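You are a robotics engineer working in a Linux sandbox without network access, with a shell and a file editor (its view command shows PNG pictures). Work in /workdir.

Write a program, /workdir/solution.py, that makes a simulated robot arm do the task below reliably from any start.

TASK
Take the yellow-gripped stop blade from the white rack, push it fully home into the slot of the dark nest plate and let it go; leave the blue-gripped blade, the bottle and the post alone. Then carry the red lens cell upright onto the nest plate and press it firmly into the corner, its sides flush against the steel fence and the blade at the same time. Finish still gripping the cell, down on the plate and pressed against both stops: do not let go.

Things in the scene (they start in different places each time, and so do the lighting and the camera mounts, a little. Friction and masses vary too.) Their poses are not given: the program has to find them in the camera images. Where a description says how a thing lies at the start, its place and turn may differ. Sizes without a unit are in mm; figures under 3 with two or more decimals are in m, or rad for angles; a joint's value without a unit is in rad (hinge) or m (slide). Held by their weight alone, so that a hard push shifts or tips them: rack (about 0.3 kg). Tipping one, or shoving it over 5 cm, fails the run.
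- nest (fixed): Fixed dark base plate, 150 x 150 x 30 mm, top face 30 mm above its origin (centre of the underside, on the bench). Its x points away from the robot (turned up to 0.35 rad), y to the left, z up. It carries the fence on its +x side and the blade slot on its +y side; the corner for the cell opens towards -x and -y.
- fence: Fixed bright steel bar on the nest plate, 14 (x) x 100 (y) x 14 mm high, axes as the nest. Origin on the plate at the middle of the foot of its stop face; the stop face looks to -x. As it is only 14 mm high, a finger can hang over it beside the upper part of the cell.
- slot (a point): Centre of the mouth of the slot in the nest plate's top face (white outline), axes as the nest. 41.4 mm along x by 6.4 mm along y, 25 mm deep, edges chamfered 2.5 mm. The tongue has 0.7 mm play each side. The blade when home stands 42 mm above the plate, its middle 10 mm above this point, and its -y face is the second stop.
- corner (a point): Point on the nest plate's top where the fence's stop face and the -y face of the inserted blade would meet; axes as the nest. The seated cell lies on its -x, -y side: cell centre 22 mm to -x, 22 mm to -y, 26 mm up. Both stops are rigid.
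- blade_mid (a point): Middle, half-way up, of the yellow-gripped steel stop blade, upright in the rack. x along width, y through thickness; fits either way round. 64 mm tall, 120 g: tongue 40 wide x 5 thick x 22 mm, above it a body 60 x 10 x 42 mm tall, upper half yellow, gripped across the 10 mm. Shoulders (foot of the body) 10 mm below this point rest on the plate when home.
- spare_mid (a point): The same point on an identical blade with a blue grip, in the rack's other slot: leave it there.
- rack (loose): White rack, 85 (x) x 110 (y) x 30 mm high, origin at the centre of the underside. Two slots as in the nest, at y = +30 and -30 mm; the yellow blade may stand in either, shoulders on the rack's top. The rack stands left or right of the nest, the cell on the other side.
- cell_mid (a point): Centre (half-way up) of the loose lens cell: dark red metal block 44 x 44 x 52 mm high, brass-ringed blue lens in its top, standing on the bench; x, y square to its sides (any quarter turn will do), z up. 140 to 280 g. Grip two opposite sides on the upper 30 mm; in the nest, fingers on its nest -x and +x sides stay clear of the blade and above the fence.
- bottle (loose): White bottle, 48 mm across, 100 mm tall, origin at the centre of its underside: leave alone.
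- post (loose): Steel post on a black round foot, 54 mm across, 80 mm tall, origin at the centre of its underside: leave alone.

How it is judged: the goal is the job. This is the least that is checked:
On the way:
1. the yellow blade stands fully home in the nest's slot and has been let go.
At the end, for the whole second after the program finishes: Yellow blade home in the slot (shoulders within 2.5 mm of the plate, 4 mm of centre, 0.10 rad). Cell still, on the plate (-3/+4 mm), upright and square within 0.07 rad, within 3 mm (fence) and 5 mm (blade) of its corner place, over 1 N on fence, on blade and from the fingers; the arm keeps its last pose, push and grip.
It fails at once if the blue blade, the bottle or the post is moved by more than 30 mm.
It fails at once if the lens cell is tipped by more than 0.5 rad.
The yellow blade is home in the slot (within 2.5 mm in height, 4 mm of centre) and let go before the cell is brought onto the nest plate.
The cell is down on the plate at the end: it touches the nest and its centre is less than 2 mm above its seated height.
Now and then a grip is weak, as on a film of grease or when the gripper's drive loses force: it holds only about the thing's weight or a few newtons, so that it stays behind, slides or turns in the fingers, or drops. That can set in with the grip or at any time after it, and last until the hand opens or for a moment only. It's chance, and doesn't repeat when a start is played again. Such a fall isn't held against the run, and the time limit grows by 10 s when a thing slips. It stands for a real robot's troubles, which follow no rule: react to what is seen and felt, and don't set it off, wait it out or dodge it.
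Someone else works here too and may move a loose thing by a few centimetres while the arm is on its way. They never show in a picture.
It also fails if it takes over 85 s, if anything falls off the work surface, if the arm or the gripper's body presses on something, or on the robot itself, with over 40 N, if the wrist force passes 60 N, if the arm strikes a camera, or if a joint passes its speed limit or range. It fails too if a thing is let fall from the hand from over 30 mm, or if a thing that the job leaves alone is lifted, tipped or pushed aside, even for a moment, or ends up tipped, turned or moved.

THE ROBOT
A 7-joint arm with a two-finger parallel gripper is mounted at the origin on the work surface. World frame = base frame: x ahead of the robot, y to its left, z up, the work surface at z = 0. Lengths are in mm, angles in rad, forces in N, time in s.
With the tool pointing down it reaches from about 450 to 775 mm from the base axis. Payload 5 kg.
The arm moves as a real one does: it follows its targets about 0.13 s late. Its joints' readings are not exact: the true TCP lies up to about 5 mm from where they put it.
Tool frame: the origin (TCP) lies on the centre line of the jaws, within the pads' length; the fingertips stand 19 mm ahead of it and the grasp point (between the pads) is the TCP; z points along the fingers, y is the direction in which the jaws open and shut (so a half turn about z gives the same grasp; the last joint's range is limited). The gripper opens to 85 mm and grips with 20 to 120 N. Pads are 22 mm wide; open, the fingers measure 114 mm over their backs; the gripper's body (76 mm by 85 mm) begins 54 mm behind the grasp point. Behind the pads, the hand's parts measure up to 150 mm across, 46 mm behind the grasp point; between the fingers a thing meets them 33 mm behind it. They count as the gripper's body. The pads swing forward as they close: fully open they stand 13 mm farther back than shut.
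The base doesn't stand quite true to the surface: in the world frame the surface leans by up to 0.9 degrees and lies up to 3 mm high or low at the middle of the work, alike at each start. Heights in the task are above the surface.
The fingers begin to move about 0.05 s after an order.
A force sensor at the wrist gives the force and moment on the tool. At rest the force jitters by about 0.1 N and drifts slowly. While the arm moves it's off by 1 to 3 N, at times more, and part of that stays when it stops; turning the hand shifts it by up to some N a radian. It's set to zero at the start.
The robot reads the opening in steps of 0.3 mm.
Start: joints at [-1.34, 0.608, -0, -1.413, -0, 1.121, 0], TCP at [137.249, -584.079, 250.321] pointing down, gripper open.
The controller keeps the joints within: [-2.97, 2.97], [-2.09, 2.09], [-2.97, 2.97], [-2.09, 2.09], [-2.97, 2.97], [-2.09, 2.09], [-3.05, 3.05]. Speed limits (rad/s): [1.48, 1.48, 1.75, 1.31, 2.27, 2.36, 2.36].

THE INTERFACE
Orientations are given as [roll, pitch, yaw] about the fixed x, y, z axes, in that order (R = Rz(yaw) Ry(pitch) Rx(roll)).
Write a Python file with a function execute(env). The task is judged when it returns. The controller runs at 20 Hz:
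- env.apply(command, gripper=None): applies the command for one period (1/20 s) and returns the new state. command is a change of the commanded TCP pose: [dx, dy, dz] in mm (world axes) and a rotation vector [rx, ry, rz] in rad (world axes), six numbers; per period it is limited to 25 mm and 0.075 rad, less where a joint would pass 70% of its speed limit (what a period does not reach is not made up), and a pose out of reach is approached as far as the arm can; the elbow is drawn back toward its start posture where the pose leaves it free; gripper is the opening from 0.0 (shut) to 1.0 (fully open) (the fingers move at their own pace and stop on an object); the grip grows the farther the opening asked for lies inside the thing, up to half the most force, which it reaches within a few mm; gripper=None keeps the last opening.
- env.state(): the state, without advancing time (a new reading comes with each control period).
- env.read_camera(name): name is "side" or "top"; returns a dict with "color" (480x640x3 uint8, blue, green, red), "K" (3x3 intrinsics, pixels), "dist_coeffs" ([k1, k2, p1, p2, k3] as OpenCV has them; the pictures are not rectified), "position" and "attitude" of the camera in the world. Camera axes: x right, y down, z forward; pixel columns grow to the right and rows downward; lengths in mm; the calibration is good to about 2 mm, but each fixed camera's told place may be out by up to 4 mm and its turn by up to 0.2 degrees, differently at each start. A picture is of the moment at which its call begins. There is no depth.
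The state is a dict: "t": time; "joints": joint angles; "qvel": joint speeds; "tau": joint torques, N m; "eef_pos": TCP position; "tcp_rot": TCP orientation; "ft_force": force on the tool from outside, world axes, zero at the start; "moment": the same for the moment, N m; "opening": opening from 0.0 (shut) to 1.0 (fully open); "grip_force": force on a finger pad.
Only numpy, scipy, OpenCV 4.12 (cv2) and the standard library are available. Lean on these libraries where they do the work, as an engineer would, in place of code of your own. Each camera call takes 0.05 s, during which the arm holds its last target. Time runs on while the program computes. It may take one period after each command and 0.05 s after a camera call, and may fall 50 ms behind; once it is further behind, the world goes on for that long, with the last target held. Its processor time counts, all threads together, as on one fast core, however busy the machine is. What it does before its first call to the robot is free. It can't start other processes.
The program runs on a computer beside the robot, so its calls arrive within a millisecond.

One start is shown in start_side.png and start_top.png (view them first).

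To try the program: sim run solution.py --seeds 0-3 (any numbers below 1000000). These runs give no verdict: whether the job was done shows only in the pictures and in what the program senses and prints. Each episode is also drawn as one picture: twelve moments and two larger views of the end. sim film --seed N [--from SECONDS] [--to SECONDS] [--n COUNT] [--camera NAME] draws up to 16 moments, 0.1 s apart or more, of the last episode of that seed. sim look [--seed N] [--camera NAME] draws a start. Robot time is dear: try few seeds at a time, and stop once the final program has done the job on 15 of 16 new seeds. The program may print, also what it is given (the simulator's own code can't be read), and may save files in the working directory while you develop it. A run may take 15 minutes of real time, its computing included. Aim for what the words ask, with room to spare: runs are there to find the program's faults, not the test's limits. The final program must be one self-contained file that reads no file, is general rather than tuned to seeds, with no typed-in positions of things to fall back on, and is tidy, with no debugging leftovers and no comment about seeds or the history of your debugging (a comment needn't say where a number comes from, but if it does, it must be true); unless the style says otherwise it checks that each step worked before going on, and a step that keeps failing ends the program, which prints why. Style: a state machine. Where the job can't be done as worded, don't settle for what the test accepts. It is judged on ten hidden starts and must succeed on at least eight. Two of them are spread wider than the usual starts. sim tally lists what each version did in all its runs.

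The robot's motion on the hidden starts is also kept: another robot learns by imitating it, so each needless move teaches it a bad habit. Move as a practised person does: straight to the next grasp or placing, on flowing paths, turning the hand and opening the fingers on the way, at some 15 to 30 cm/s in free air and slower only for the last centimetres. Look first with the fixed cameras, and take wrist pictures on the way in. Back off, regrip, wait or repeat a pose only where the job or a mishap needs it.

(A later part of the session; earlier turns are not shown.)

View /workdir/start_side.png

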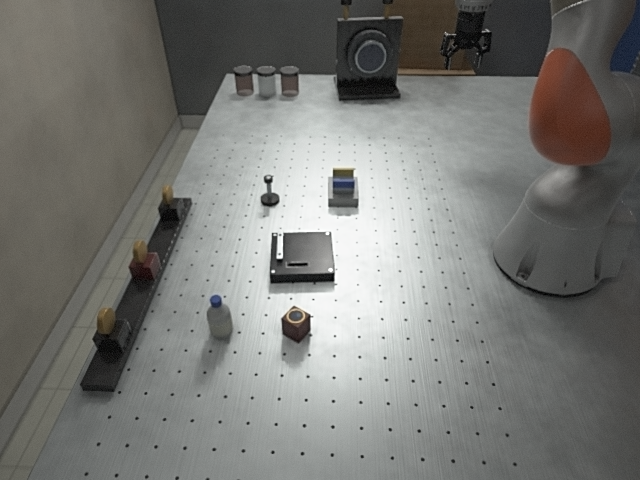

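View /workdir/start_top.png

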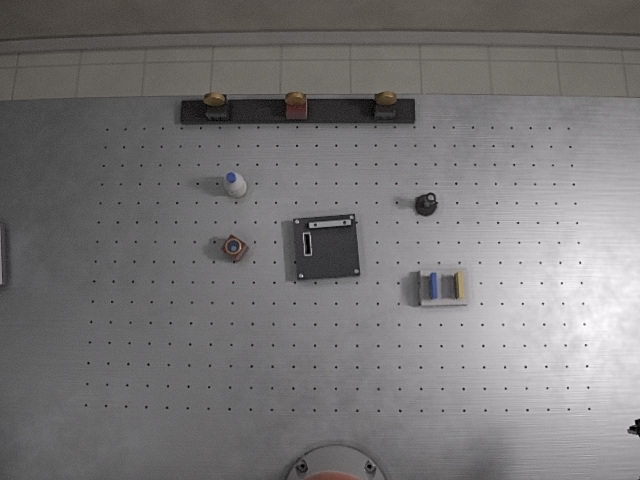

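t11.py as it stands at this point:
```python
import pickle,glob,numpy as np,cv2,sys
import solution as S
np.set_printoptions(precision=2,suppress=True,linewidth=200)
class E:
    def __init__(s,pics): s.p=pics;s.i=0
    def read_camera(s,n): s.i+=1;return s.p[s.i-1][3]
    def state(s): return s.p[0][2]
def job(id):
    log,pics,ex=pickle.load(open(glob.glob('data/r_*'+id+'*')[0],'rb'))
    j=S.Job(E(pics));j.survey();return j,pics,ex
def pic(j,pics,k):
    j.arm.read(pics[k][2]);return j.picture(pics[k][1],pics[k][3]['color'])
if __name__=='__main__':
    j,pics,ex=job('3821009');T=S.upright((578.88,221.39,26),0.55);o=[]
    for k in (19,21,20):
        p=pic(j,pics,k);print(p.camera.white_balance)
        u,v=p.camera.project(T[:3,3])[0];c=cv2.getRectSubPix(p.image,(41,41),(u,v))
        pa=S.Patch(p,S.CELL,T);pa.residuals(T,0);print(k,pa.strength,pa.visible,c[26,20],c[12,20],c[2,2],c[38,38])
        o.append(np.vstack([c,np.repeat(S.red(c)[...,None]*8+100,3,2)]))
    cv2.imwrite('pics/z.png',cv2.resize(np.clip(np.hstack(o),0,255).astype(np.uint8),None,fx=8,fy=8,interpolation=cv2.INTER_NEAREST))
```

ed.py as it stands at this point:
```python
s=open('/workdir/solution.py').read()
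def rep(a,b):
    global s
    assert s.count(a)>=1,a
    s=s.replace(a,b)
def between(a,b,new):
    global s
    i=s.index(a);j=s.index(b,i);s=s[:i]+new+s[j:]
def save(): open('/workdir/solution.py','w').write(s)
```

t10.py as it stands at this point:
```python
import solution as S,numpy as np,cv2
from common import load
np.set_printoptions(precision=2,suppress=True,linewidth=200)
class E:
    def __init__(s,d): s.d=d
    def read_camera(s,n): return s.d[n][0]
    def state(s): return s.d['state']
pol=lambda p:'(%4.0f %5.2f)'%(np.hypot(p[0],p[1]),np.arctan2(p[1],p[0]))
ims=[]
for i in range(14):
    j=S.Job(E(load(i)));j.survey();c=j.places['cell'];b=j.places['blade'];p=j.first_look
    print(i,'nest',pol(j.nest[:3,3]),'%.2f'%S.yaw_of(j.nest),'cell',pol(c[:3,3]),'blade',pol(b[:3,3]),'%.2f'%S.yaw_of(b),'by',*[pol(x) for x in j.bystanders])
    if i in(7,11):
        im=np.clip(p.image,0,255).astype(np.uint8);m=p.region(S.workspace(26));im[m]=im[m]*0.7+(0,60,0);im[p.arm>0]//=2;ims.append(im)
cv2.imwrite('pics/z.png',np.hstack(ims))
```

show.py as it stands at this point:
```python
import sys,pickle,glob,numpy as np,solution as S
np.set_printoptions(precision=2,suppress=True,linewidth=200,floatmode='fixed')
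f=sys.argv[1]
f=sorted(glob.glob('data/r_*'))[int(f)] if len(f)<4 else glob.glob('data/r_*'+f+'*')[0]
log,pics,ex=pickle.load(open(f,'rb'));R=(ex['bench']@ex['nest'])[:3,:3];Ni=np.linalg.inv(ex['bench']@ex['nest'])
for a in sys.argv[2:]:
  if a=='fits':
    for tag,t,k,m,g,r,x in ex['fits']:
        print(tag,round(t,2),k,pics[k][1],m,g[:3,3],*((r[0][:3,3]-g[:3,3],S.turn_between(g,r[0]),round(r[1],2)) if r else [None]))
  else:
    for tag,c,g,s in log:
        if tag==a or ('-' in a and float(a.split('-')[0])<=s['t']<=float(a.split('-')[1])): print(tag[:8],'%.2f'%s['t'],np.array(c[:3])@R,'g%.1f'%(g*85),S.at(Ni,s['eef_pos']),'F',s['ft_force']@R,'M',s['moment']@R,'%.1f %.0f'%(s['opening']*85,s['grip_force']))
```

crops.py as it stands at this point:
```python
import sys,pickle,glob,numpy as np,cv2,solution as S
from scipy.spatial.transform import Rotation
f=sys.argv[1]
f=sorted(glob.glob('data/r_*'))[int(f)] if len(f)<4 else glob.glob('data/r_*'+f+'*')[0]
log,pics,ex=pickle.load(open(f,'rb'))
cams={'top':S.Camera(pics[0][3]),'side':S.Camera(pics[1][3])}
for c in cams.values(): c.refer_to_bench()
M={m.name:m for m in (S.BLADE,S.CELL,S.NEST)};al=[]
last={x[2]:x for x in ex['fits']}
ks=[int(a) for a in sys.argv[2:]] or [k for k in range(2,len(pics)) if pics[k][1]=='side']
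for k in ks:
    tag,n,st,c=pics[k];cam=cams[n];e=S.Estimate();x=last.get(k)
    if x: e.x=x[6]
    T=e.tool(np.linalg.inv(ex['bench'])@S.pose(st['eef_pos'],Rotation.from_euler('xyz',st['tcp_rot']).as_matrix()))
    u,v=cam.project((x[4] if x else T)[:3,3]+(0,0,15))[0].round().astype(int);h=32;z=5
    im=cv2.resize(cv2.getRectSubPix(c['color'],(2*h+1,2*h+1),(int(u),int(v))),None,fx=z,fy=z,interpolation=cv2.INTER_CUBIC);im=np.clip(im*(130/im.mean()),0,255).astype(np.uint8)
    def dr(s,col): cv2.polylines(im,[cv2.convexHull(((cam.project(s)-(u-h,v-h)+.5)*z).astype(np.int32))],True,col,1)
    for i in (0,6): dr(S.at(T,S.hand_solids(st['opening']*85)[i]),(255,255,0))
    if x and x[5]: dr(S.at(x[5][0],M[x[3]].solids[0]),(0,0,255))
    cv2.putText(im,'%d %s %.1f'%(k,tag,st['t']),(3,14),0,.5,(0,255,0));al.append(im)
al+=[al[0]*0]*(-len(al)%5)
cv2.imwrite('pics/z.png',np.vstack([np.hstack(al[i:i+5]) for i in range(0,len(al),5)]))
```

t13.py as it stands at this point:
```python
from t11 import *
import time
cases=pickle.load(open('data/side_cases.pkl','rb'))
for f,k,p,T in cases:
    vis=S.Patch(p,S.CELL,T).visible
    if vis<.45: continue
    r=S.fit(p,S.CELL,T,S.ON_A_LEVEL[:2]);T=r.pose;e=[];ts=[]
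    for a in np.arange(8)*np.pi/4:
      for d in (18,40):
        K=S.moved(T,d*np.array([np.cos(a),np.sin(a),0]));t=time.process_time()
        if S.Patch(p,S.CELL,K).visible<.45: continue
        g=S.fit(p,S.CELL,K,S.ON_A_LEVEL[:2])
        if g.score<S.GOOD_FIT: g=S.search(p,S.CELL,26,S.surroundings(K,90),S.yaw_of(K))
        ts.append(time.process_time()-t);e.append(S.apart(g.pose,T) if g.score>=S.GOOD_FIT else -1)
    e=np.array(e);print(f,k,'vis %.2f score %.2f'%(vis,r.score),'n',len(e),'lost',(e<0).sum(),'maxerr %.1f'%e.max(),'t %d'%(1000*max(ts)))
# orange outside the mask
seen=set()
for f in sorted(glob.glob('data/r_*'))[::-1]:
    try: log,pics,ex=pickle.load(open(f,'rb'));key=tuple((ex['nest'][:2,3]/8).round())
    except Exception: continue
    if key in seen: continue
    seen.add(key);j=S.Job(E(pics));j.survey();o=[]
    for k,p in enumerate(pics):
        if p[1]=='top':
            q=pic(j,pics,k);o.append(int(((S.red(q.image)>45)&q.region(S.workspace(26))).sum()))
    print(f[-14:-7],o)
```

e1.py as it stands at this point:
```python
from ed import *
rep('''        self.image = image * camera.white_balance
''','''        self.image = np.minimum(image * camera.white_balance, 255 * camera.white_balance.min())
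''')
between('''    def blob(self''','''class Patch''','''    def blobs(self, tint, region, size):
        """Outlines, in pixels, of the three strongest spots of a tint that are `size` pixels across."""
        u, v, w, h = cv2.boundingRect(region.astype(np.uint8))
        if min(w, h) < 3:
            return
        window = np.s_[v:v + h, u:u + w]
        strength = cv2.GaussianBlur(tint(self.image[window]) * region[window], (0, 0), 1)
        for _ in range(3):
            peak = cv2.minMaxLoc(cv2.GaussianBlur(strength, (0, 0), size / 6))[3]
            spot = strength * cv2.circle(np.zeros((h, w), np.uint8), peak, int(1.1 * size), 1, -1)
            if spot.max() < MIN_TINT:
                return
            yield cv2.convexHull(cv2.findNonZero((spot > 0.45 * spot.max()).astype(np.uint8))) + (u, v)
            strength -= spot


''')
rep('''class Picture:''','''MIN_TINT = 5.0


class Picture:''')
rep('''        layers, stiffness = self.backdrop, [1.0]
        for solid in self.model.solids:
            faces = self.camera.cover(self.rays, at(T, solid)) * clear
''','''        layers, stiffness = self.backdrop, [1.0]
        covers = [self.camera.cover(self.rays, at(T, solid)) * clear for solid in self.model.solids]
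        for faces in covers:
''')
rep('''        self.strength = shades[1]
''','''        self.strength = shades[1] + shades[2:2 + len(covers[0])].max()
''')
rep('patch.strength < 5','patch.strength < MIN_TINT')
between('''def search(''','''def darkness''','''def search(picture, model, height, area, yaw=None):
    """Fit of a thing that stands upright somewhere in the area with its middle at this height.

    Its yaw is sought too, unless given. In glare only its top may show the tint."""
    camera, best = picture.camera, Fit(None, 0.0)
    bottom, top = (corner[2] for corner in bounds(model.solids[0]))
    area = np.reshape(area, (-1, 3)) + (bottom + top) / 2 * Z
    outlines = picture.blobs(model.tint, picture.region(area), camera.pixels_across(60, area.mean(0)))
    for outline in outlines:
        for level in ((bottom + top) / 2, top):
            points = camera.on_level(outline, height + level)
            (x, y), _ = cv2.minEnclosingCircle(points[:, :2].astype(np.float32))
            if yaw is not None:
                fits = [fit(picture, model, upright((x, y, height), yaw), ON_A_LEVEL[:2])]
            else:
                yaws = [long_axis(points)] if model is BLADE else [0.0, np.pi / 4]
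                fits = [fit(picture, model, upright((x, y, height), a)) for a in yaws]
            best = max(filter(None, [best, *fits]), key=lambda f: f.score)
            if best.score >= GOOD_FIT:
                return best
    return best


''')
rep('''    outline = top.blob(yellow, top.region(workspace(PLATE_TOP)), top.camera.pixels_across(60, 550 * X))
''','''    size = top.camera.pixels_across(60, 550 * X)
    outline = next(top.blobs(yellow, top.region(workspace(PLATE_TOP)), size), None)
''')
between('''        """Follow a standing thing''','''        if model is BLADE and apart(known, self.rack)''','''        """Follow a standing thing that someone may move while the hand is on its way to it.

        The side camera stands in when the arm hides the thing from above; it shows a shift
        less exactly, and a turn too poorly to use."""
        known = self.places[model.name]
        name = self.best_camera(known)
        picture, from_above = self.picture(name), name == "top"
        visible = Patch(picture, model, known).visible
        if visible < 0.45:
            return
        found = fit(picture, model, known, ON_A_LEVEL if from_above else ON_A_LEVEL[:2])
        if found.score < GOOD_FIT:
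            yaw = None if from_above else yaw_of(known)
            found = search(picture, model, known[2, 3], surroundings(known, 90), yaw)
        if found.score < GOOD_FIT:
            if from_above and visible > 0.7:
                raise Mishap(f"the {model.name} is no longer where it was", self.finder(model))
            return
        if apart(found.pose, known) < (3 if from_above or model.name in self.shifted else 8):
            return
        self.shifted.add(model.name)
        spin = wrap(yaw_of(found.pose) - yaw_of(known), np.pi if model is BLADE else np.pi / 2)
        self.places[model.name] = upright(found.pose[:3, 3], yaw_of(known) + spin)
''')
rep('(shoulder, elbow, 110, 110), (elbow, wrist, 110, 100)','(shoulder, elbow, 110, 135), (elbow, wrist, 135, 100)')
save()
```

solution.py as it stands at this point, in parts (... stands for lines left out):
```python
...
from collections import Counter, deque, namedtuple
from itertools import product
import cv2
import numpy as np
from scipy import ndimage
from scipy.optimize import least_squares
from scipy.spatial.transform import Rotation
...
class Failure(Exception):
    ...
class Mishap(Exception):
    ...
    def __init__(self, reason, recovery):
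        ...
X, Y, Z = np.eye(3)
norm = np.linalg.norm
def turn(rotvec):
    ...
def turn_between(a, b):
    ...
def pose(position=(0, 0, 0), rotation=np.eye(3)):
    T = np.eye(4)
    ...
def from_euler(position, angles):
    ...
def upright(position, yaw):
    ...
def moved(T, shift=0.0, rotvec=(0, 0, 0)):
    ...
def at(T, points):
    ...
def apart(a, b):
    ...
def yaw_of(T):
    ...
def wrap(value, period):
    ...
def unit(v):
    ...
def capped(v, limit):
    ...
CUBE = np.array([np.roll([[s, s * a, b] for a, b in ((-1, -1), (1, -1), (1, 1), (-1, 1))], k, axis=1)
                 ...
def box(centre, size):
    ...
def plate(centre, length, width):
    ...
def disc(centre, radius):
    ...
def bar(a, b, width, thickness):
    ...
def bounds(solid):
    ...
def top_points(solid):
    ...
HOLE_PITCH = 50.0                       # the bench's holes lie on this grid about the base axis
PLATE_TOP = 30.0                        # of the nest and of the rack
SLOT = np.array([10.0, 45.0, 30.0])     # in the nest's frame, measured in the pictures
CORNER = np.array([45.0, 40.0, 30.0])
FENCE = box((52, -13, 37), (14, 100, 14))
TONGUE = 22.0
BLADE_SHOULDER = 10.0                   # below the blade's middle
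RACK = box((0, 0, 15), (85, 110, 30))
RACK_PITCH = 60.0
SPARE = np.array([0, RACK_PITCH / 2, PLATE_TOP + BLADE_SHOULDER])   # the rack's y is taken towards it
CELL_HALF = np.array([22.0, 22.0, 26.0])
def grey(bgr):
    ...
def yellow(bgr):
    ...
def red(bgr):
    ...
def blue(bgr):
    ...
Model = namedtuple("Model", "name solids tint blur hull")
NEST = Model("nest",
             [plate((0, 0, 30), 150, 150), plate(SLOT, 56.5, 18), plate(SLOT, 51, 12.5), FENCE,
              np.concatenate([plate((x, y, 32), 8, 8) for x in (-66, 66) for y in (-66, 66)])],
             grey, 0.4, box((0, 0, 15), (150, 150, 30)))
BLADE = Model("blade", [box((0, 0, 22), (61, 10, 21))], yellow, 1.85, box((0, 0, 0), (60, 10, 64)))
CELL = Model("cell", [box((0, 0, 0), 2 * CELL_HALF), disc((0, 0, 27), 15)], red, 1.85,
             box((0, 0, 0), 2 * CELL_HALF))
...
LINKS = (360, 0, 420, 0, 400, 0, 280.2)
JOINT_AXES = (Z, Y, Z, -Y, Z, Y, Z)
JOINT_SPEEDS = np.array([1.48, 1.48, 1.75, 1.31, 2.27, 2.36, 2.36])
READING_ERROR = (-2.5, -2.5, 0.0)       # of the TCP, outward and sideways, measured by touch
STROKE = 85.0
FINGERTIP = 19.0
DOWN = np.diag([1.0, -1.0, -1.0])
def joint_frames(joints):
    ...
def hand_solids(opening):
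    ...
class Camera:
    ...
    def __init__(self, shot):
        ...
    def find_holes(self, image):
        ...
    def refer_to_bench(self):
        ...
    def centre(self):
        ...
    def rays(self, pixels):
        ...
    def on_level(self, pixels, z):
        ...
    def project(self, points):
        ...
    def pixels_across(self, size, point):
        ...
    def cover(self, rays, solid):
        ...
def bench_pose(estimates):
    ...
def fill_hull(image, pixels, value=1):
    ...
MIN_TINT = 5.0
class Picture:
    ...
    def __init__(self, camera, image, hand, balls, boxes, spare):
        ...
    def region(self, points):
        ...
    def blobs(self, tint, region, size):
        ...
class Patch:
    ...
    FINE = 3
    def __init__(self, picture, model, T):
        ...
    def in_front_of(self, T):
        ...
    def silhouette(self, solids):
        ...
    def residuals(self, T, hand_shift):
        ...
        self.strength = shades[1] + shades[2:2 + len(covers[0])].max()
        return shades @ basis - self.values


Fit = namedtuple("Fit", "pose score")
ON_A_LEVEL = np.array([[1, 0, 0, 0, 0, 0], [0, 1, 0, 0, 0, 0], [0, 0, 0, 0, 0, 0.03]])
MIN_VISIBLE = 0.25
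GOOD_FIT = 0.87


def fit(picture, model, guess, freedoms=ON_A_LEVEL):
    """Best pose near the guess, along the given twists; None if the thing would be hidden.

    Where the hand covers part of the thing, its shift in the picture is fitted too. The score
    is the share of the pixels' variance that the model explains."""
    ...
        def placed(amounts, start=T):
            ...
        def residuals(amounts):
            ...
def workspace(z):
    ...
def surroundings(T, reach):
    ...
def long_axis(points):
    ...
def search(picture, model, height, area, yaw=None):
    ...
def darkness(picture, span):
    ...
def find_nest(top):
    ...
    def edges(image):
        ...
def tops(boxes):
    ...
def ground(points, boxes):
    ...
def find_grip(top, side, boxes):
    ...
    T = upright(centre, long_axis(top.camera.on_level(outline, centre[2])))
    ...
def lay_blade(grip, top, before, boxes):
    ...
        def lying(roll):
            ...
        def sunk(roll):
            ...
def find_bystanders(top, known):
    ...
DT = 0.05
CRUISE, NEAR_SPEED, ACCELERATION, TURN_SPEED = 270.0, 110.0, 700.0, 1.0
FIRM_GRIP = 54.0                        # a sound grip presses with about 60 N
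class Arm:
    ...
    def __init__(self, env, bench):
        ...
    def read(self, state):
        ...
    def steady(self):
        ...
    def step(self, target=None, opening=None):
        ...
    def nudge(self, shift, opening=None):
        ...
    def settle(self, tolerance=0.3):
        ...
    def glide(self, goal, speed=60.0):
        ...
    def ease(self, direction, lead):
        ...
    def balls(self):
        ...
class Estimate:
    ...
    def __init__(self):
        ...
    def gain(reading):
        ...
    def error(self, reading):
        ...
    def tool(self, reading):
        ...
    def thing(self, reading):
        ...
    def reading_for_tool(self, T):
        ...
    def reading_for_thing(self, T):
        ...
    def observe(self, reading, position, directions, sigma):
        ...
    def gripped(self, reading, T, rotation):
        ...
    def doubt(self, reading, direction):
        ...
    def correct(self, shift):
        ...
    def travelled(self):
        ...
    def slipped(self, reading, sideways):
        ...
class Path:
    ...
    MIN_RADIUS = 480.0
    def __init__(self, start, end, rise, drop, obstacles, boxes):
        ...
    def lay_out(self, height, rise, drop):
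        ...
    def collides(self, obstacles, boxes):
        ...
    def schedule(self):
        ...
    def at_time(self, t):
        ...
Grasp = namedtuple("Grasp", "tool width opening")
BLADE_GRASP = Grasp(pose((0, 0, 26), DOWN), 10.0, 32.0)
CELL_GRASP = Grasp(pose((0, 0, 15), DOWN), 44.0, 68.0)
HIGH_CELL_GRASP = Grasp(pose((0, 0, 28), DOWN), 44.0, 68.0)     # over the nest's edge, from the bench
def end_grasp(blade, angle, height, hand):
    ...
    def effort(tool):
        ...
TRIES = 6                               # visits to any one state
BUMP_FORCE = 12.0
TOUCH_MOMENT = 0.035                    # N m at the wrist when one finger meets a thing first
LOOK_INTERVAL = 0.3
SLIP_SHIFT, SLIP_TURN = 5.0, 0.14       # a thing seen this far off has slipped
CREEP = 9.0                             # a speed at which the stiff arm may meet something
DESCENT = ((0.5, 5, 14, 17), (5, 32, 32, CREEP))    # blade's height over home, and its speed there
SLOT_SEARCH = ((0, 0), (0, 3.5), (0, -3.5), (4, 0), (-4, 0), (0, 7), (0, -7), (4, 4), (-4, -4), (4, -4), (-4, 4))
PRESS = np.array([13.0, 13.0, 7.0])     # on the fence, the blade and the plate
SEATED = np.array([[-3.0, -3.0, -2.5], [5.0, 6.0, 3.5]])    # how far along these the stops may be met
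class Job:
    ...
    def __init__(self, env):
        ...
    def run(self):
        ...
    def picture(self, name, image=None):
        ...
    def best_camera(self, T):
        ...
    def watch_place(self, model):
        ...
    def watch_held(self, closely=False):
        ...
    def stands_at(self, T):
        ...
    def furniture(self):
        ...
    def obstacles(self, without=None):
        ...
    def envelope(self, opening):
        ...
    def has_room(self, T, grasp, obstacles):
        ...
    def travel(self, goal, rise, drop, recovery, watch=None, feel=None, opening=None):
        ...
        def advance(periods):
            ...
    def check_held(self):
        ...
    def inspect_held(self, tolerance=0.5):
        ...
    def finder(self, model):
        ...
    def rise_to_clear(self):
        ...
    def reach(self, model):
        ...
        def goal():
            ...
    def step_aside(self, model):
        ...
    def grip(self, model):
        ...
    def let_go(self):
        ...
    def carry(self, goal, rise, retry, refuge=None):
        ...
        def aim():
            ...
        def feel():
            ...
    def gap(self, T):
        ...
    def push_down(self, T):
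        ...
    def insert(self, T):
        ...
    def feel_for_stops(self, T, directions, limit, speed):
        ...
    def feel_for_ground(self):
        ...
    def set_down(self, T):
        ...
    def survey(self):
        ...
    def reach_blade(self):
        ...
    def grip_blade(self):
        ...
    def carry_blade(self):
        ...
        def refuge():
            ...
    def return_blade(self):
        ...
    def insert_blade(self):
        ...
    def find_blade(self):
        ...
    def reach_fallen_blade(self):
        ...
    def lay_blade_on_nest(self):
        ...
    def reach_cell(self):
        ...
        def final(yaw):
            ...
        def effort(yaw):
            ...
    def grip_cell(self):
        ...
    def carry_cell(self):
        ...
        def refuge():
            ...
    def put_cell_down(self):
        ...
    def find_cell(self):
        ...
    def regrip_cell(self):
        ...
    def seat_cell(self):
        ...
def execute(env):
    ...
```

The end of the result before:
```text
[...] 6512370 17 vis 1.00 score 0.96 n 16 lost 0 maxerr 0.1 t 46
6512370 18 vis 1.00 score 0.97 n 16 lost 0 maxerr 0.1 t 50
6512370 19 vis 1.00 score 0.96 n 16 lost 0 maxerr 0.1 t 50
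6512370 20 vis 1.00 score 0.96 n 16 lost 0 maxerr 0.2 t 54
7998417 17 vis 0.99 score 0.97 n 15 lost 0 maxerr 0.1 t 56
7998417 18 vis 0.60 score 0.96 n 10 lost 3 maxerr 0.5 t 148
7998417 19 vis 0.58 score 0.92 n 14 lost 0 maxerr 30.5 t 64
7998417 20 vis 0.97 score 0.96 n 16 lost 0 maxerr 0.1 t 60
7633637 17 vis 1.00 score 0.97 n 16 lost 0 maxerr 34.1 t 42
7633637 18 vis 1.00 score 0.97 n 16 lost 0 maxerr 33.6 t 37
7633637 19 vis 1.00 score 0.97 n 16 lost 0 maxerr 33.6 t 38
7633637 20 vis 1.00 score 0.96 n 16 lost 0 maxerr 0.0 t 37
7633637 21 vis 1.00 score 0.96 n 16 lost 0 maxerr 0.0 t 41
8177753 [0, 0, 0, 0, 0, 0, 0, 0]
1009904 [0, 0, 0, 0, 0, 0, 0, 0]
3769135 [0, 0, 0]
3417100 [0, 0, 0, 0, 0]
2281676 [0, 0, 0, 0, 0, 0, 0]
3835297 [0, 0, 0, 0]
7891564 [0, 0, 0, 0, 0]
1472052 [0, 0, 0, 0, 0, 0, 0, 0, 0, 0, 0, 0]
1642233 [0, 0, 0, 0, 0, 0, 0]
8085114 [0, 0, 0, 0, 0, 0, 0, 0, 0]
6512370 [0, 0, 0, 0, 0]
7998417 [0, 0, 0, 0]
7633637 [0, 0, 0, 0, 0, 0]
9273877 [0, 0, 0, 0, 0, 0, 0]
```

```bash
cd /workdir && cat > t13.py <<'E'
from t11 import *
import time
cases=pickle.load(open('data/side_cases.pkl','rb'))
for f,k,p,T in cases:
    if (f,k) not in (('1009904',19),('7633637',17),('8085114',17),('7998417',19),('3769135',16),('8177753',22),('7998417',18)): continue
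    for m in (S.CELL,S.CELL._replace(solids=[S.CELL.solids[0],S.disc((0,0,27),19),S.disc((0,0,27),14)])):
        r=S.fit(p,m,T,S.ON_A_LEVEL[:2]);T=r.pose;bad=[]
        for a in np.arange(8)*np.pi/4:
          for d in (18,40):
            K=S.moved(T,d*np.array([np.cos(a),np.sin(a),0]))
            if S.Patch(p,m,K).visible<.45: continue
            g=S.fit(p,m,K,S.ON_A_LEVEL[:2]);h=S.search(p,m,26,S.surroundings(K,90),S.yaw_of(K))
            for n,x in (('fit',g),('search',h)):
                if x.score>.75 and S.apart(x.pose,T)>4: bad.append((n,(x.pose-T)[:2,3].round(),round(x.score,2),round(S.Patch(p,m,x.pose).visible,2)))
        print(f,k,round(r.score,2),bad[:4])
E
python3 t13.py | sed 's/np.float64//g;s/array//g'
```

```text
8177753 22 0.93 [('search', ([-19.,  24.]), (0.84), (0.96)), ('search', ([-19.,  25.]), (0.84), (0.96)), ('search', ([-19.,  25.]), (0.84), (0.96)), ('search', ([-19.,  25.]), (0.84), (0.96))]
8177753 22 0.93 [('search', ([-21.,  21.]), (0.85), (0.96)), ('search', ([-22.,  20.]), (0.85), (0.96)), ('search', ([-21.,  22.]), (0.84), (0.96)), ('search', ([-21.,  22.]), (0.84), (0.96))]
1009904 19 0.85 []
1009904 19 0.0 []
3769135 16 0.95 [('fit', ([-38., -19.]), (0.88), (0.93)), ('fit', ([-38., -19.]), (0.88), (0.93))]
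3769135 16 0.95 [('fit', ([-38., -19.]), (0.88), (0.92)), ('fit', ([-38., -19.]), (0.88), (0.92))]
8085114 17 0.97 [('fit', ([10., 32.]), (0.87), (1.0)), ('fit', ([10., 32.]), (0.87), (1.0)), ('fit', ([10., 32.]), (0.87), (1.0)), ('fit', ([10., 32.]), (0.87), (1.0))]
8085114 17 0.98 [('fit', ([10., 31.]), (0.87), (1.0)), ('fit', ([10., 31.]), (0.87), (1.0)), ('fit', ([10., 31.]), (0.87), (1.0)), ('fit', ([10., 31.]), (0.87), (1.0))]
7998417 18 0.96 [('search', ([-27.,   0.]), (0.86), (0.98)), ('search', ([-27.,   0.]), (0.86), (0.98)), ('search', ([-27.,   0.]), (0.86), (0.98)), ('fit', ([-27.,   0.]), (0.86), (0.98))]
7998417 18 0.96 [('search', ([-25.,   3.]), (0.87), (0.95)), ('search', ([-25.,   3.]), (0.87), (0.95)), ('search', ([-25.,   3.]), (0.87), (0.95)), ('fit', ([-25.,   3.]), (0.87), (0.95))]
7998417 19 0.92 [('fit', ([-26., -15.]), (0.87), (0.64)), ('fit', ([-26., -16.]), (0.87), (0.64))]
7998417 19 0.92 [('fit', ([-26.,  27.]), (0.76), (0.81)), ('fit', ([-26., -13.]), (0.87), (0.65)), ('fit', ([-26., -12.]), (0.87), (0.65)), ('fit', ([-27., -13.]), (0.88), (0.65))]
7633637 17 0.97 [('fit', ([-4., 34.]), (0.93), (1.0)), ('fit', ([-5., 33.]), (0.86), (1.0)), ('fit', ([-5., 33.]), (0.86), (1.0)), ('fit', ([-6., 33.]), (0.86), (1.0))]
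7633637 17 0.98 [('fit', ([-6., 33.]), (0.86), (1.0)), ('fit', ([-6., 33.]), (0.85), (1.0)), ('fit', ([-6., 33.]), (0.86), (1.0)), ('fit', ([-6., 33.]), (0.86), (1.0))]
```

```bash
cd /workdir && cat > e1.py <<'E'
from ed import *
rep('''GOOD_FIT = 0.87
''','''GOOD_FIT, FAIR_FIT = 0.87, 0.8          # a fair fit counts only as the best of a search
''')
rep('''            if best.score >= GOOD_FIT:
                return best
    return best
''','''        if best.score >= GOOD_FIT:
            break
    return best
''')
between('''        found = fit(picture, model, known, ON_A_LEVEL if''','''        self.shifted.add(model.name)''','''        tolerance = 3 if from_above or model.name in self.shifted else 8
        found = fit(picture, model, known, ON_A_LEVEL if from_above else ON_A_LEVEL[:2])
        if found.score < GOOD_FIT or apart(found.pose, known) > tolerance:
            yaw = None if from_above else yaw_of(known)
            other = search(picture, model, known[2, 3], surroundings(known, 90), yaw)
            found = max(found, other, key=lambda f: f.score)
        if found.score < FAIR_FIT and from_above and visible > 0.7:
            raise Mishap(f"the {model.name} is no longer where it was", self.finder(model))
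        if found.score < FAIR_FIT or apart(found.pose, known) <= tolerance:
            return
''')
rep('''            if found.score < GOOD_FIT:
                raise Failure(f"the {model.name} is not in sight")''','''            if found.score < FAIR_FIT:
                raise Failure(f"the {model.name} is not in sight")''')
rep('''        if found.score < GOOD_FIT:
            raise Failure("the cell is not seen standing")''','''        if found.score < FAIR_FIT:
            raise Failure("the cell is not seen standing")''')
save()
E
python3 e1.py; cat > t13.py <<'E'
from t11 import *
import time
cases=pickle.load(open('data/side_cases.pkl','rb'))
j,_,_=job('3821009')
for f,k,p,T in cases:
    vis=S.Patch(p,S.CELL,T).visible
    if vis<.45: continue
    r=S.fit(p,S.CELL,T,S.ON_A_LEVEL[:2]);T=r.pose;e=[];ts=[];j.picture=lambda n:p;j.best_camera=lambda T:'side'
    for a in np.arange(8)*np.pi/4:
      for d in (18,30,40):
        K=S.moved(T,d*np.array([np.cos(a),np.sin(a),0]));t=time.process_time()
        if S.Patch(p,S.CELL,K).visible<.45: continue
        j.places['cell']=K;j.shifted=set();j.watch_place(S.CELL);g=j.places['cell']
        ts.append(time.process_time()-t);e.append(S.apart(g,T) if g is not K else -1)
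    e=np.array(e)
    if (e<0).any() or e.max()>2.5 or max(ts)>.12: print(f,k,'vis %.2f score %.2f'%(vis,r.score),'n',len(e),'lost',(e<0).sum(),'wrong',(e>3).sum(),'maxerr %.1f'%e.max(),'t %d'%(1000*max(ts)))
E
python3 t13.py; python3 t10.py | cut -c1-100
```

```text
8177753 22 vis 0.74 score 0.93 n 24 lost 1 wrong 7 maxerr 31.3 t 153
8177753 23 vis 0.92 score 0.93 n 24 lost 0 wrong 0 maxerr 2.6 t 164
3769135 17 vis 0.61 score 0.95 n 10 lost 0 wrong 0 maxerr 0.0 t 124
3769135 18 vis 0.70 score 0.97 n 17 lost 0 wrong 0 maxerr 0.0 t 128
3769135 19 vis 0.95 score 0.96 n 24 lost 0 wrong 0 maxerr 0.0 t 137
2281676 21 vis 0.98 score 0.96 n 24 lost 0 wrong 0 maxerr 0.0 t 134
3835297 15 vis 0.64 score 0.97 n 15 lost 0 wrong 0 maxerr 0.2 t 123
7891564 19 vis 0.98 score 0.97 n 24 lost 0 wrong 0 maxerr 0.0 t 122
7998417 18 vis 0.60 score 0.96 n 15 lost 1 wrong 4 maxerr 27.2 t 157
7998417 20 vis 0.97 score 0.96 n 24 lost 0 wrong 0 maxerr 0.1 t 132
0 nest ( 611 -0.02) -0.34 cell ( 663  0.63) blade ( 602 -0.36) 0.14 by ( 754  0.33) ( 767 -0.28)
1 nest ( 620  0.10) 0.31 cell ( 470  0.63) blade ( 654 -0.48) -0.05 by ( 735  0.33) ( 788 -0.31)
2 nest ( 619  0.03) -0.28 cell ( 607  0.53) blade ( 613 -0.33) -0.27 by ( 787  0.37) ( 810 -0.29)
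3 nest ( 477  0.08) 0.06 cell ( 531  0.71) blade ( 548 -0.51) -0.20 by ( 813  0.31) ( 779 -0.27)
4 nest ( 598 -0.09) -0.30 cell ( 603  0.54) blade ( 644 -0.48) -0.20 by ( 777  0.33) ( 747 -0.31)
5 nest ( 555 -0.08) -0.15 cell ( 611 -0.49) blade ( 473  0.36) -0.27 by ( 786  0.32) ( 772 -0.34)
6 nest ( 541 -0.01) -0.09 cell ( 514 -0.40) blade ( 636  0.53) -0.10 by ( 789  0.30) ( 754 -0.29)
7 nest ( 604 -0.07) -0.19 cell ( 525  0.79) blade ( 661 -0.50) 0.20 by ( 790  0.32) ( 743 -0.27)
8 nest ( 502 -0.12) 0.20 cell ( 511 -0.45) blade ( 547  0.37) -0.08 by ( 787  0.25) ( 714 -0.27)
9 nest ( 648 -0.14) 0.19 cell ( 501 -0.65) blade ( 645  0.40) 0.25 by ( 805  0.28) ( 803 -0.29)
10 nest ( 531 -0.20) -0.25 cell ( 504  0.46) blade ( 533 -0.60) 0.20 by ( 757  0.29) ( 785 -0.28)
11 nest ( 622 -0.03) -0.33 cell ( 685 -0.51) blade ( 654  0.49) -0.21 by ( 730  0.27) ( 766 -0.32)
12 nest ( 466 -0.11) -0.23 cell ( 526  0.76) blade ( 576 -0.57) -0.24 by ( 803  0.31) ( 750 -0.26)
13 nest ( 585  0.07) -0.17 cell ( 583  0.45) blade ( 608 -0.35) -0.31 by ( 818  0.33) ( 815 -0.32)
```

```bash
cd /workdir && python3 - <<'E'
import pickle,glob,numpy as np
for id,ks in (('7633637',(18,19,20,21)),('1642233',(15,16,17,18,22)),('3769135',(20,))):
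    log,pics,ex=pickle.load(open(glob.glob('data/r_*'+id+'*')[0],'rb'))
    c=[f for f in ex['fits'] if f[3]=='cell'][0][5][0][:3,3]
    print(id,[(k,pics[k][0],round(np.linalg.norm(pics[k][2]['eef_pos']-c))) for k in ks])
E
sim run dev.py --seeds 102-103
```

```text
7633637 [(18, 'reach_cell', 250), (19, 'reach_cell', 214), (20, 'reach_cell', 153), (21, 'reach_cell', 81)]
1642233 [(15, 'carry_blade', 379), (16, 'insert_blade', 368), (17, 'insert_blade', 364), (18, 'reach_cell', 250), (22, 'reach_cell', 68)]
3769135 [(20, 'reach_cell', 79)]
seed 102: ran (30.43 s, 0.18 s of it while the program computed)
  peaks (forces smoothed over 0.04 s; joint_speed as a share of its limit): {'wrist_N': 27.53, 'joint_speed': 0.56}; upsets: ['cell was moved 26 mm at 17.8 s']
  printed:
    8.9 s: the tongue has not found the slot
    11.1 s: the tongue has not found the slot
    13.2 s: the tongue has not found the slot
    20.7 s, carry_cell: the grip on the cell is weak
    survey@0.0 reach_blade@0.1 grip_blade@2.9 carry_blade@3.8 insert_blade@6.1 reach_cell@16.9 grip_cell@19.4 carry_cell@20.3 put_cell_down@20.7 reach_cell@22.6 grip_cell@22.7 carry_cell@23.4 seat_cell@26.1
    est [ 0.01 -0.01 -0.   -2.74 -2.77 -0.   -0.09  0.   15.19]
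    after [12.32 13.06  8.02] [12.03 13.09  7.72] [12.08 13.16  7.81] [12.2  13.35  8.26] grip True cell-seat [0.3  0.62 0.18]
    REC /workdir/data/r_1799224172984367554.pkl
seed 103: ran (19.08 s, 0.23 s of it while the program computed)
  peaks (forces smoothed over 0.04 s; joint_speed as a share of its limit): {'wrist_N': 24.7, 'joint_speed': 0.51}; upsets: ['cell was moved 18 mm at 2.0 s']
  printed:
    survey@0.0 reach_blade@0.1 grip_blade@4.5 carry_blade@5.3 insert_blade@6.9 reach_cell@9.2 grip_cell@11.7 carry_cell@12.4 seat_cell@14.7
    est [-0.35  0.14 -0.12 -2.58 -2.69 -0.06 -0.18  0.   15.16]
    after [12.51 13.33  7.41] [12.37 13.46  7.49] [12.35 13.3   7.52] [12.45 13.5   8.15] grip True cell-seat [0.16 1.97 0.96]
    REC /workdir/data/r_1799224162182290058.pkl
seed 102 drawn, picture: /workdir/pics/film_56_102.png
seed 103 drawn, picture: /workdir/pics/film_56_103.png
2 run
```

```bash
cd /workdir && python3 show.py 4172984 fits | cut -c1-150 | head -24;  python3 show.py 4172984 5.7-9.3 | cut -c1-150| awk 'NR%2==0'; python3 show.py 4172984 13.2-16.9 | cut -c1-150| awk 'NR%4==0'; python3 crops.py 4172984 9 10 11 12 13 14 15 16 17 18
```

View /workdir/pics/z.png

```text
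survey 0.1 1 side nest [482.00 -96.00   0.00] [-2.13  1.02  0.00] [0.00 0.00 0.01] 0.84
survey 0.1 1 side blade [ 511.87 -420.14   40.00] [-0.80  1.73  0.00] [ 0.00  0.00 -0.01] 0.99
survey 0.1 1 side blade [ 510.48 -416.76   40.00] [ 0.45 -1.56  0.00] [ 0.00  0.00 -0.01] 0.99
survey 0.1 1 side cell [607.04 215.63  26.00] [-3.78 -2.41  0.00] [0.00 0.00 0.55] 0.97
survey 0.1 1 side cell [607.04 215.63  26.00] [-3.78 -2.41  0.00] [ 0.00  0.00 -0.24] 0.97
survey 0.1 1 side cell [601.90 211.78  26.00] [1.35 1.43 0.00] [0.00 0.00 0.55] 0.97
survey 0.1 1 side cell [601.90 211.78  26.00] [1.35 1.43 0.00] [ 0.00  0.00 -0.24] 0.97
reach_blade 1.13 2 top blade [ 511.07 -418.41   40.00] [-0.11  0.10  0.00] [0.00 0.00 0.00] 0.99
reach_blade 1.43 3 top blade [ 511.07 -418.41   40.00] [-0.19  0.05  0.00] [ 0.00  0.00 -0.00] 0.99
reach_blade 1.73 4 top blade [ 511.07 -418.41   40.00] [-0.08  0.01  0.00] [0.00 0.00 0.01] 0.99
reach_blade 2.03 5 side blade [ 511.07 -418.41   40.00] [ 0.84 -4.23  0.00] [0.00 0.00 0.00] 0.99
reach_blade 2.33 6 side blade [ 511.07 -418.41   40.00] [ 1.63 -3.90  0.00] [0.00 0.00 0.00] 0.99
carry_blade 4.03 7 side blade [ 510.85 -418.25   47.30] [ 3.30 -0.80  1.33] [0.00 0.00 0.00] 0.95
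carry_blade 4.33 8 side blade [ 510.77 -416.10   84.32] [ 3.45 -1.50  2.66] [0.00 0.00 0.00] 0.92
carry_blade 4.63 9 side blade [ 509.30 -366.72  117.65] [ 1.91 -0.42  0.73] [0.00 0.00 0.00] 0.96
carry_blade 4.98 10 side blade [ 505.72 -280.69  119.97] [ 1.93 -0.86  1.43] [0.00 0.00 0.00] 0.94
carry_blade 5.28 11 side blade [ 502.48 -200.41  119.99] [ 3.90 -0.96  1.42] [0.00 0.00 0.00] 0.9
carry_blade 5.58 12 side blade [ 499.31 -119.98  119.63] [ 2.49 -0.72  0.99] [0.00 0.00 0.00] 0.91
carry_blade 5.88 13 side blade [496.81 -58.20  98.15] [ 1.81 -0.57  0.71] [0.00 0.00 0.00] 0.97
insert_blade 6.18 14 side blade [496.07 -51.92  69.54] [ 5.72 -0.47  0.42] [-0.02 -0.14 -0.00] 0.95
insert_blade 7.53 15 side blade [496.22 -51.87  57.94] [-1.12 -1.09  1.42] [0.00 0.00 0.00] 0.97
insert_blade 8.88 16 side blade [495.67 -51.34  57.93] [-2.57 -0.85  1.16] [0.01 0.08 0.00] 0.98
insert_blade 11.08 17 side blade [495.90 -47.89  63.24] [ 0.46  0.08 -0.12] [-0.00 -0.02 -0.00] 0.97
insert_blade 13.23 18 side blade [494.24 -54.95  63.13] [ 1.08 -0.30  0.34] [-0.01 -0.04 -0.00] 0.96
carry_bl 5.78 [-0.84  4.45 -6.88] g0.0 [ 16.69  27.65 136.30] F [0.12 1.83 0.02] M [0.15 0.02 0.00] 8.9 59
carry_bl 5.88 [ -0.04   0.22 -10.76] g0.0 [ 13.98  41.36 124.25] F [-0.08  2.23  0.55] M [ 0.15  0.03 -0.01] 8.9 59
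carry_bl 6.03 [-0.00 -0.00 -1.96] g0.0 [ 12.60  46.97 104.80] F [ 0.32  0.55 -1.69] M [0.02 0.00 0.00] 8.9 59
carry_bl 6.13 [0.00 0.00 0.00] g0.0 [12.37 47.44 97.39] F [ 0.22 -0.10 -2.68] M [ 0.00  0.01 -0.00] 8.9 59
insert_b 6.28 [-0.12  0.01 -0.23] g0.0 [12.33 47.54 94.39] F [-0.45  0.23 -1.14] M [-0.01  0.01  0.00] 8.9 59
insert_b 6.38 [-0.39  0.03 -0.75] g0.0 [12.07 47.54 93.80] F [-1.37  0.06 -1.27] M [0.00 0.03 0.00] 8.9 59
insert_b 6.48 [-0.30  0.02 -0.58] g0.0 [11.65 47.57 92.60] F [ 0.06 -0.25 -0.95] M [ 0.01 -0.08  0.00] 8.9 59
insert_b 6.58 [0.00 0.00 0.00] g0.0 [11.31 47.61 91.41] F [ 0.97 -0.49 -1.52] M [-0.01 -0.18 -0.01] 8.9 59
insert_b 6.68 [0.00 0.00 0.00] g0.0 [11.06 47.68 90.99] F [ 0.65  0.12 -1.28] M [-0.00 -0.20 -0.00] 8.9 59
insert_b 6.78 [-0.00  0.00 -0.45] g0.0 [10.91 47.67 90.79] F [ 0.21  0.17 -1.02] M [ 0.01 -0.19  0.00] 8.9 59
insert_b 6.88 [-0.01  0.00 -0.45] g0.0 [10.87 47.69 90.15] F [ 0.13  0.03 -1.02] M [ 0.00 -0.21  0.00] 8.9 59
insert_b 6.98 [-0.00  0.00 -0.45] g0.0 [10.84 47.69 89.32] F [ 0.34 -0.10 -1.08] M [ 0.00 -0.20 -0.00] 8.9 59
insert_b 7.08 [-0.00  0.00 -0.45] g0.0 [10.83 47.69 88.43] F [ 0.39  0.15 -1.03] M [ 0.01 -0.18 -0.01] 8.9 59
insert_b 7.18 [-0.00  0.00 -0.45] g0.0 [10.82 47.68 87.53] F [-0.14  0.23 -0.90] M [ 0.00 -0.19 -0.00] 8.9 59
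insert_b 7.28 [-0.00  0.00 -0.45] g0.0 [10.82 47.69 86.63] F [ 0.10  0.43 -0.73] M [ 0.01 -0.20  0.00] 8.9 59
insert_b 7.38 [-0.00  0.00 -0.45] g0.0 [10.81 47.69 85.73] F [ 0.23  0.39 -0.67] M [ 0.01 -0.19 -0.00] 8.9 59
insert_b 7.48 [-0.00  0.00 -0.45] g0.0 [10.81 47.69 84.84] F [ 0.15  0.17 -0.74] M [-0.00 -0.18  0.01] 8.9 59
insert_b 7.63 [-0.00 -0.00  0.79] g0.0 [11.01 47.70 84.00] F [ 0.46  0.08 17.49] M [-0.02  0.71 -0.00] 8.9 61
insert_b 7.73 [-0.02  0.00  0.09] g0.0 [10.93 47.69 84.19] F [-0.29 -0.16  9.92] M [-0.01  0.50 -0.00] 8.9 60
insert_b 7.83 [-0.06 -0.32  0.03] g0.0 [10.82 47.68 84.34] F [0.47 0.40 7.19] M [ 0.10  0.16 -0.03] 8.9 60
insert_b 7.93 [ 0.56 -0.04  0.01] g0.0 [10.79 47.41 84.43] F [0.36 1.00 5.15] M [ 0.27  0.01 -0.05] 8.9 59
insert_b 8.03 [ 0.28  0.80 -0.01] g0.0 [11.31 47.15 84.42] F [ 0.05 -0.25  3.28] M [-0.05  0.11  0.00] 8.9 59
insert_b 8.13 [-0.87  0.39 -0.04] g0.0 [11.88 47.95 84.39] F [ 1.26 -0.67  3.06] M [-0.19 -0.14  0.04] 8.9 59
insert_b 8.23 [-0.67 -0.66 -0.02] g0.0 [11.26 48.81 84.39] F [ 3.03 -1.85  4.98] M [-0.56 -0.57  0.05] 8.9 59
insert_b 8.33 [ 0.43 -0.89  0.01] g0.0 [10.21 48.34 84.43] F [2.86 1.24 7.37] M [ 0.24 -0.45 -0.05] 8.9 60
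insert_b 8.43 [0.98 0.07 0.03] g0.0 [10.12 47.15 84.43] F [0.31 1.05 7.02] M [ 0.32  0.17 -0.06] 8.9 60
insert_b 8.53 [0.27 0.94 0.00] g0.0 [11.21 46.76 84.38] F [-0.41  1.38  4.17] M [ 0.40  0.25 -0.03] 8.9 59
insert_b 8.63 [-0.73  0.62 -0.03] g0.0 [12.13 47.60 84.35] F [ 0.69 -1.07  3.05] M [-0.19 -0.10  0.05] 8.9 59
insert_b 8.73 [-0.84 -0.43 -0.02] g0.0 [11.69 48.78 84.35] F [ 2.67 -2.17  4.91] M [-0.61 -0.53  0.05] 8.9 59
insert_b 8.83 [ 0.17 -1.01  0.00] g0.0 [10.55 48.60 84.40] F [2.50 0.07 7.13] M [-0.08 -0.54 -0.01] 8.9 60
insert_b 8.98 [ 0.00 -0.00  0.71] g0.0 [ 9.86 47.41 84.53] F [1.60 0.99 5.53] M [ 0.26 -0.29 -0.04] 8.9 60
insert_b 9.08 [ 0.00 -0.00  1.55] g0.0 [ 9.56 47.17 85.35] F [ 0.13 -0.25 -1.49] M [-0.00 -0.19 -0.01] 8.9 59
insert_b 9.18 [0.26 0.65 0.00] g0.0 [ 9.55 47.11 87.47] F [ 0.57 -0.25 -0.81] M [ 0.00 -0.21  0.00] 8.9 59
insert_b 9.28 [0.58 1.43 0.00] g0.0 [10.07 47.88 88.47] F [ 1.04 -0.49 -0.20] M [-0.03 -0.19  0.00] 8.9 59
insert_b 13.43 [ 0.62  0.46 -0.00] g0.0 [ 9.18 43.40 88.24] F [ 0.05  0.10 -1.36] M [-0.01 -0.06  0.01] 8.9 59
insert_b 13.63 [ 0.62  0.46 -0.00] g0.0 [12.50 45.77 88.85] F [-0.46  0.41 -1.10] M [ 0.01 -0.10 -0.00] 8.9 59
insert_b 13.83 [0.00 0.00 0.00] g0.0 [14.95 47.62 88.87] F [-0.22  0.01 -1.33] M [ 0.01 -0.08  0.01] 8.9 59
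insert_b 14.03 [-0.00  0.00 -0.45] g0.0 [15.10 47.70 88.08] F [-0.00  0.03 -1.13] M [ 0.01 -0.08 -0.00] 8.9 59
insert_b 14.23 [-0.00  0.00 -0.45] g0.0 [15.09 47.71 86.34] F [-0.10  0.07 -0.93] M [ 0.01 -0.08  0.01] 8.9 59
insert_b 14.43 [-0.00  0.00 -0.45] g0.0 [15.10 47.71 84.55] F [ 0.18 -0.28 -1.13] M [ 0.01 -0.08 -0.01] 8.9 59
insert_b 14.63 [-0.00  0.00 -0.45] g0.0 [15.10 47.70 82.75] F [ 0.37  0.13 -1.18] M [ 0.01 -0.08  0.00] 8.9 59
insert_b 14.88 [-0.00  0.00 -0.45] g0.0 [15.10 47.71 80.87] F [ 0.14 -0.37 -0.94] M [ 0.01 -0.08 -0.00] 8.9 59
insert_b 15.08 [-0.00  0.00 -0.45] g0.0 [15.10 47.71 79.14] F [ 0.05  0.03 -1.28] M [ 0.00 -0.08  0.00] 8.9 59
insert_b 15.28 [-0.00  0.00 -0.45] g0.0 [15.10 47.71 77.35] F [-0.10  0.18 -1.04] M [ 0.01 -0.07 -0.00] 8.9 59
insert_b 15.48 [-0.00  0.00 -0.45] g0.0 [15.11 47.71 75.55] F [ 0.18 -0.04 -1.23] M [ 0.00 -0.09  0.00] 8.9 59
insert_b 15.68 [-0.00  0.00 -0.45] g0.0 [15.09 47.71 73.74] F [ 0.27  0.17 -1.13] M [ 0.00 -0.09 -0.00] 8.9 59
insert_b 15.88 [-0.00  0.00 -0.45] g0.0 [15.09 47.71 71.94] F [ 0.45 -0.05 -0.88] M [-0.00 -0.08 -0.01] 8.9 59
insert_b 16.08 [-0.00  0.00 -0.45] g0.0 [15.10 47.72 70.15] F [ 0.04  0.18 -0.80] M [ 0.00 -0.09 -0.00] 8.9 59
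insert_b 16.28 [-0.00  0.00 -0.45] g0.0 [15.10 47.71 68.34] F [-0.17  0.26 -1.02] M [ 0.00 -0.08  0.00] 8.9 59
insert_b 16.48 [-0.00  0.00 -0.45] g0.0 [15.08 47.71 66.56] F [-2.30  0.05  5.36] M [ 0.01  0.33 -0.01] 8.9 59
insert_b 16.68 [-0.07 -0.00  0.04] g0.0 [14.95 47.72 66.50] F [0.12 0.00 4.30] M [-0.01 -0.20  0.00] 8.9 60
```

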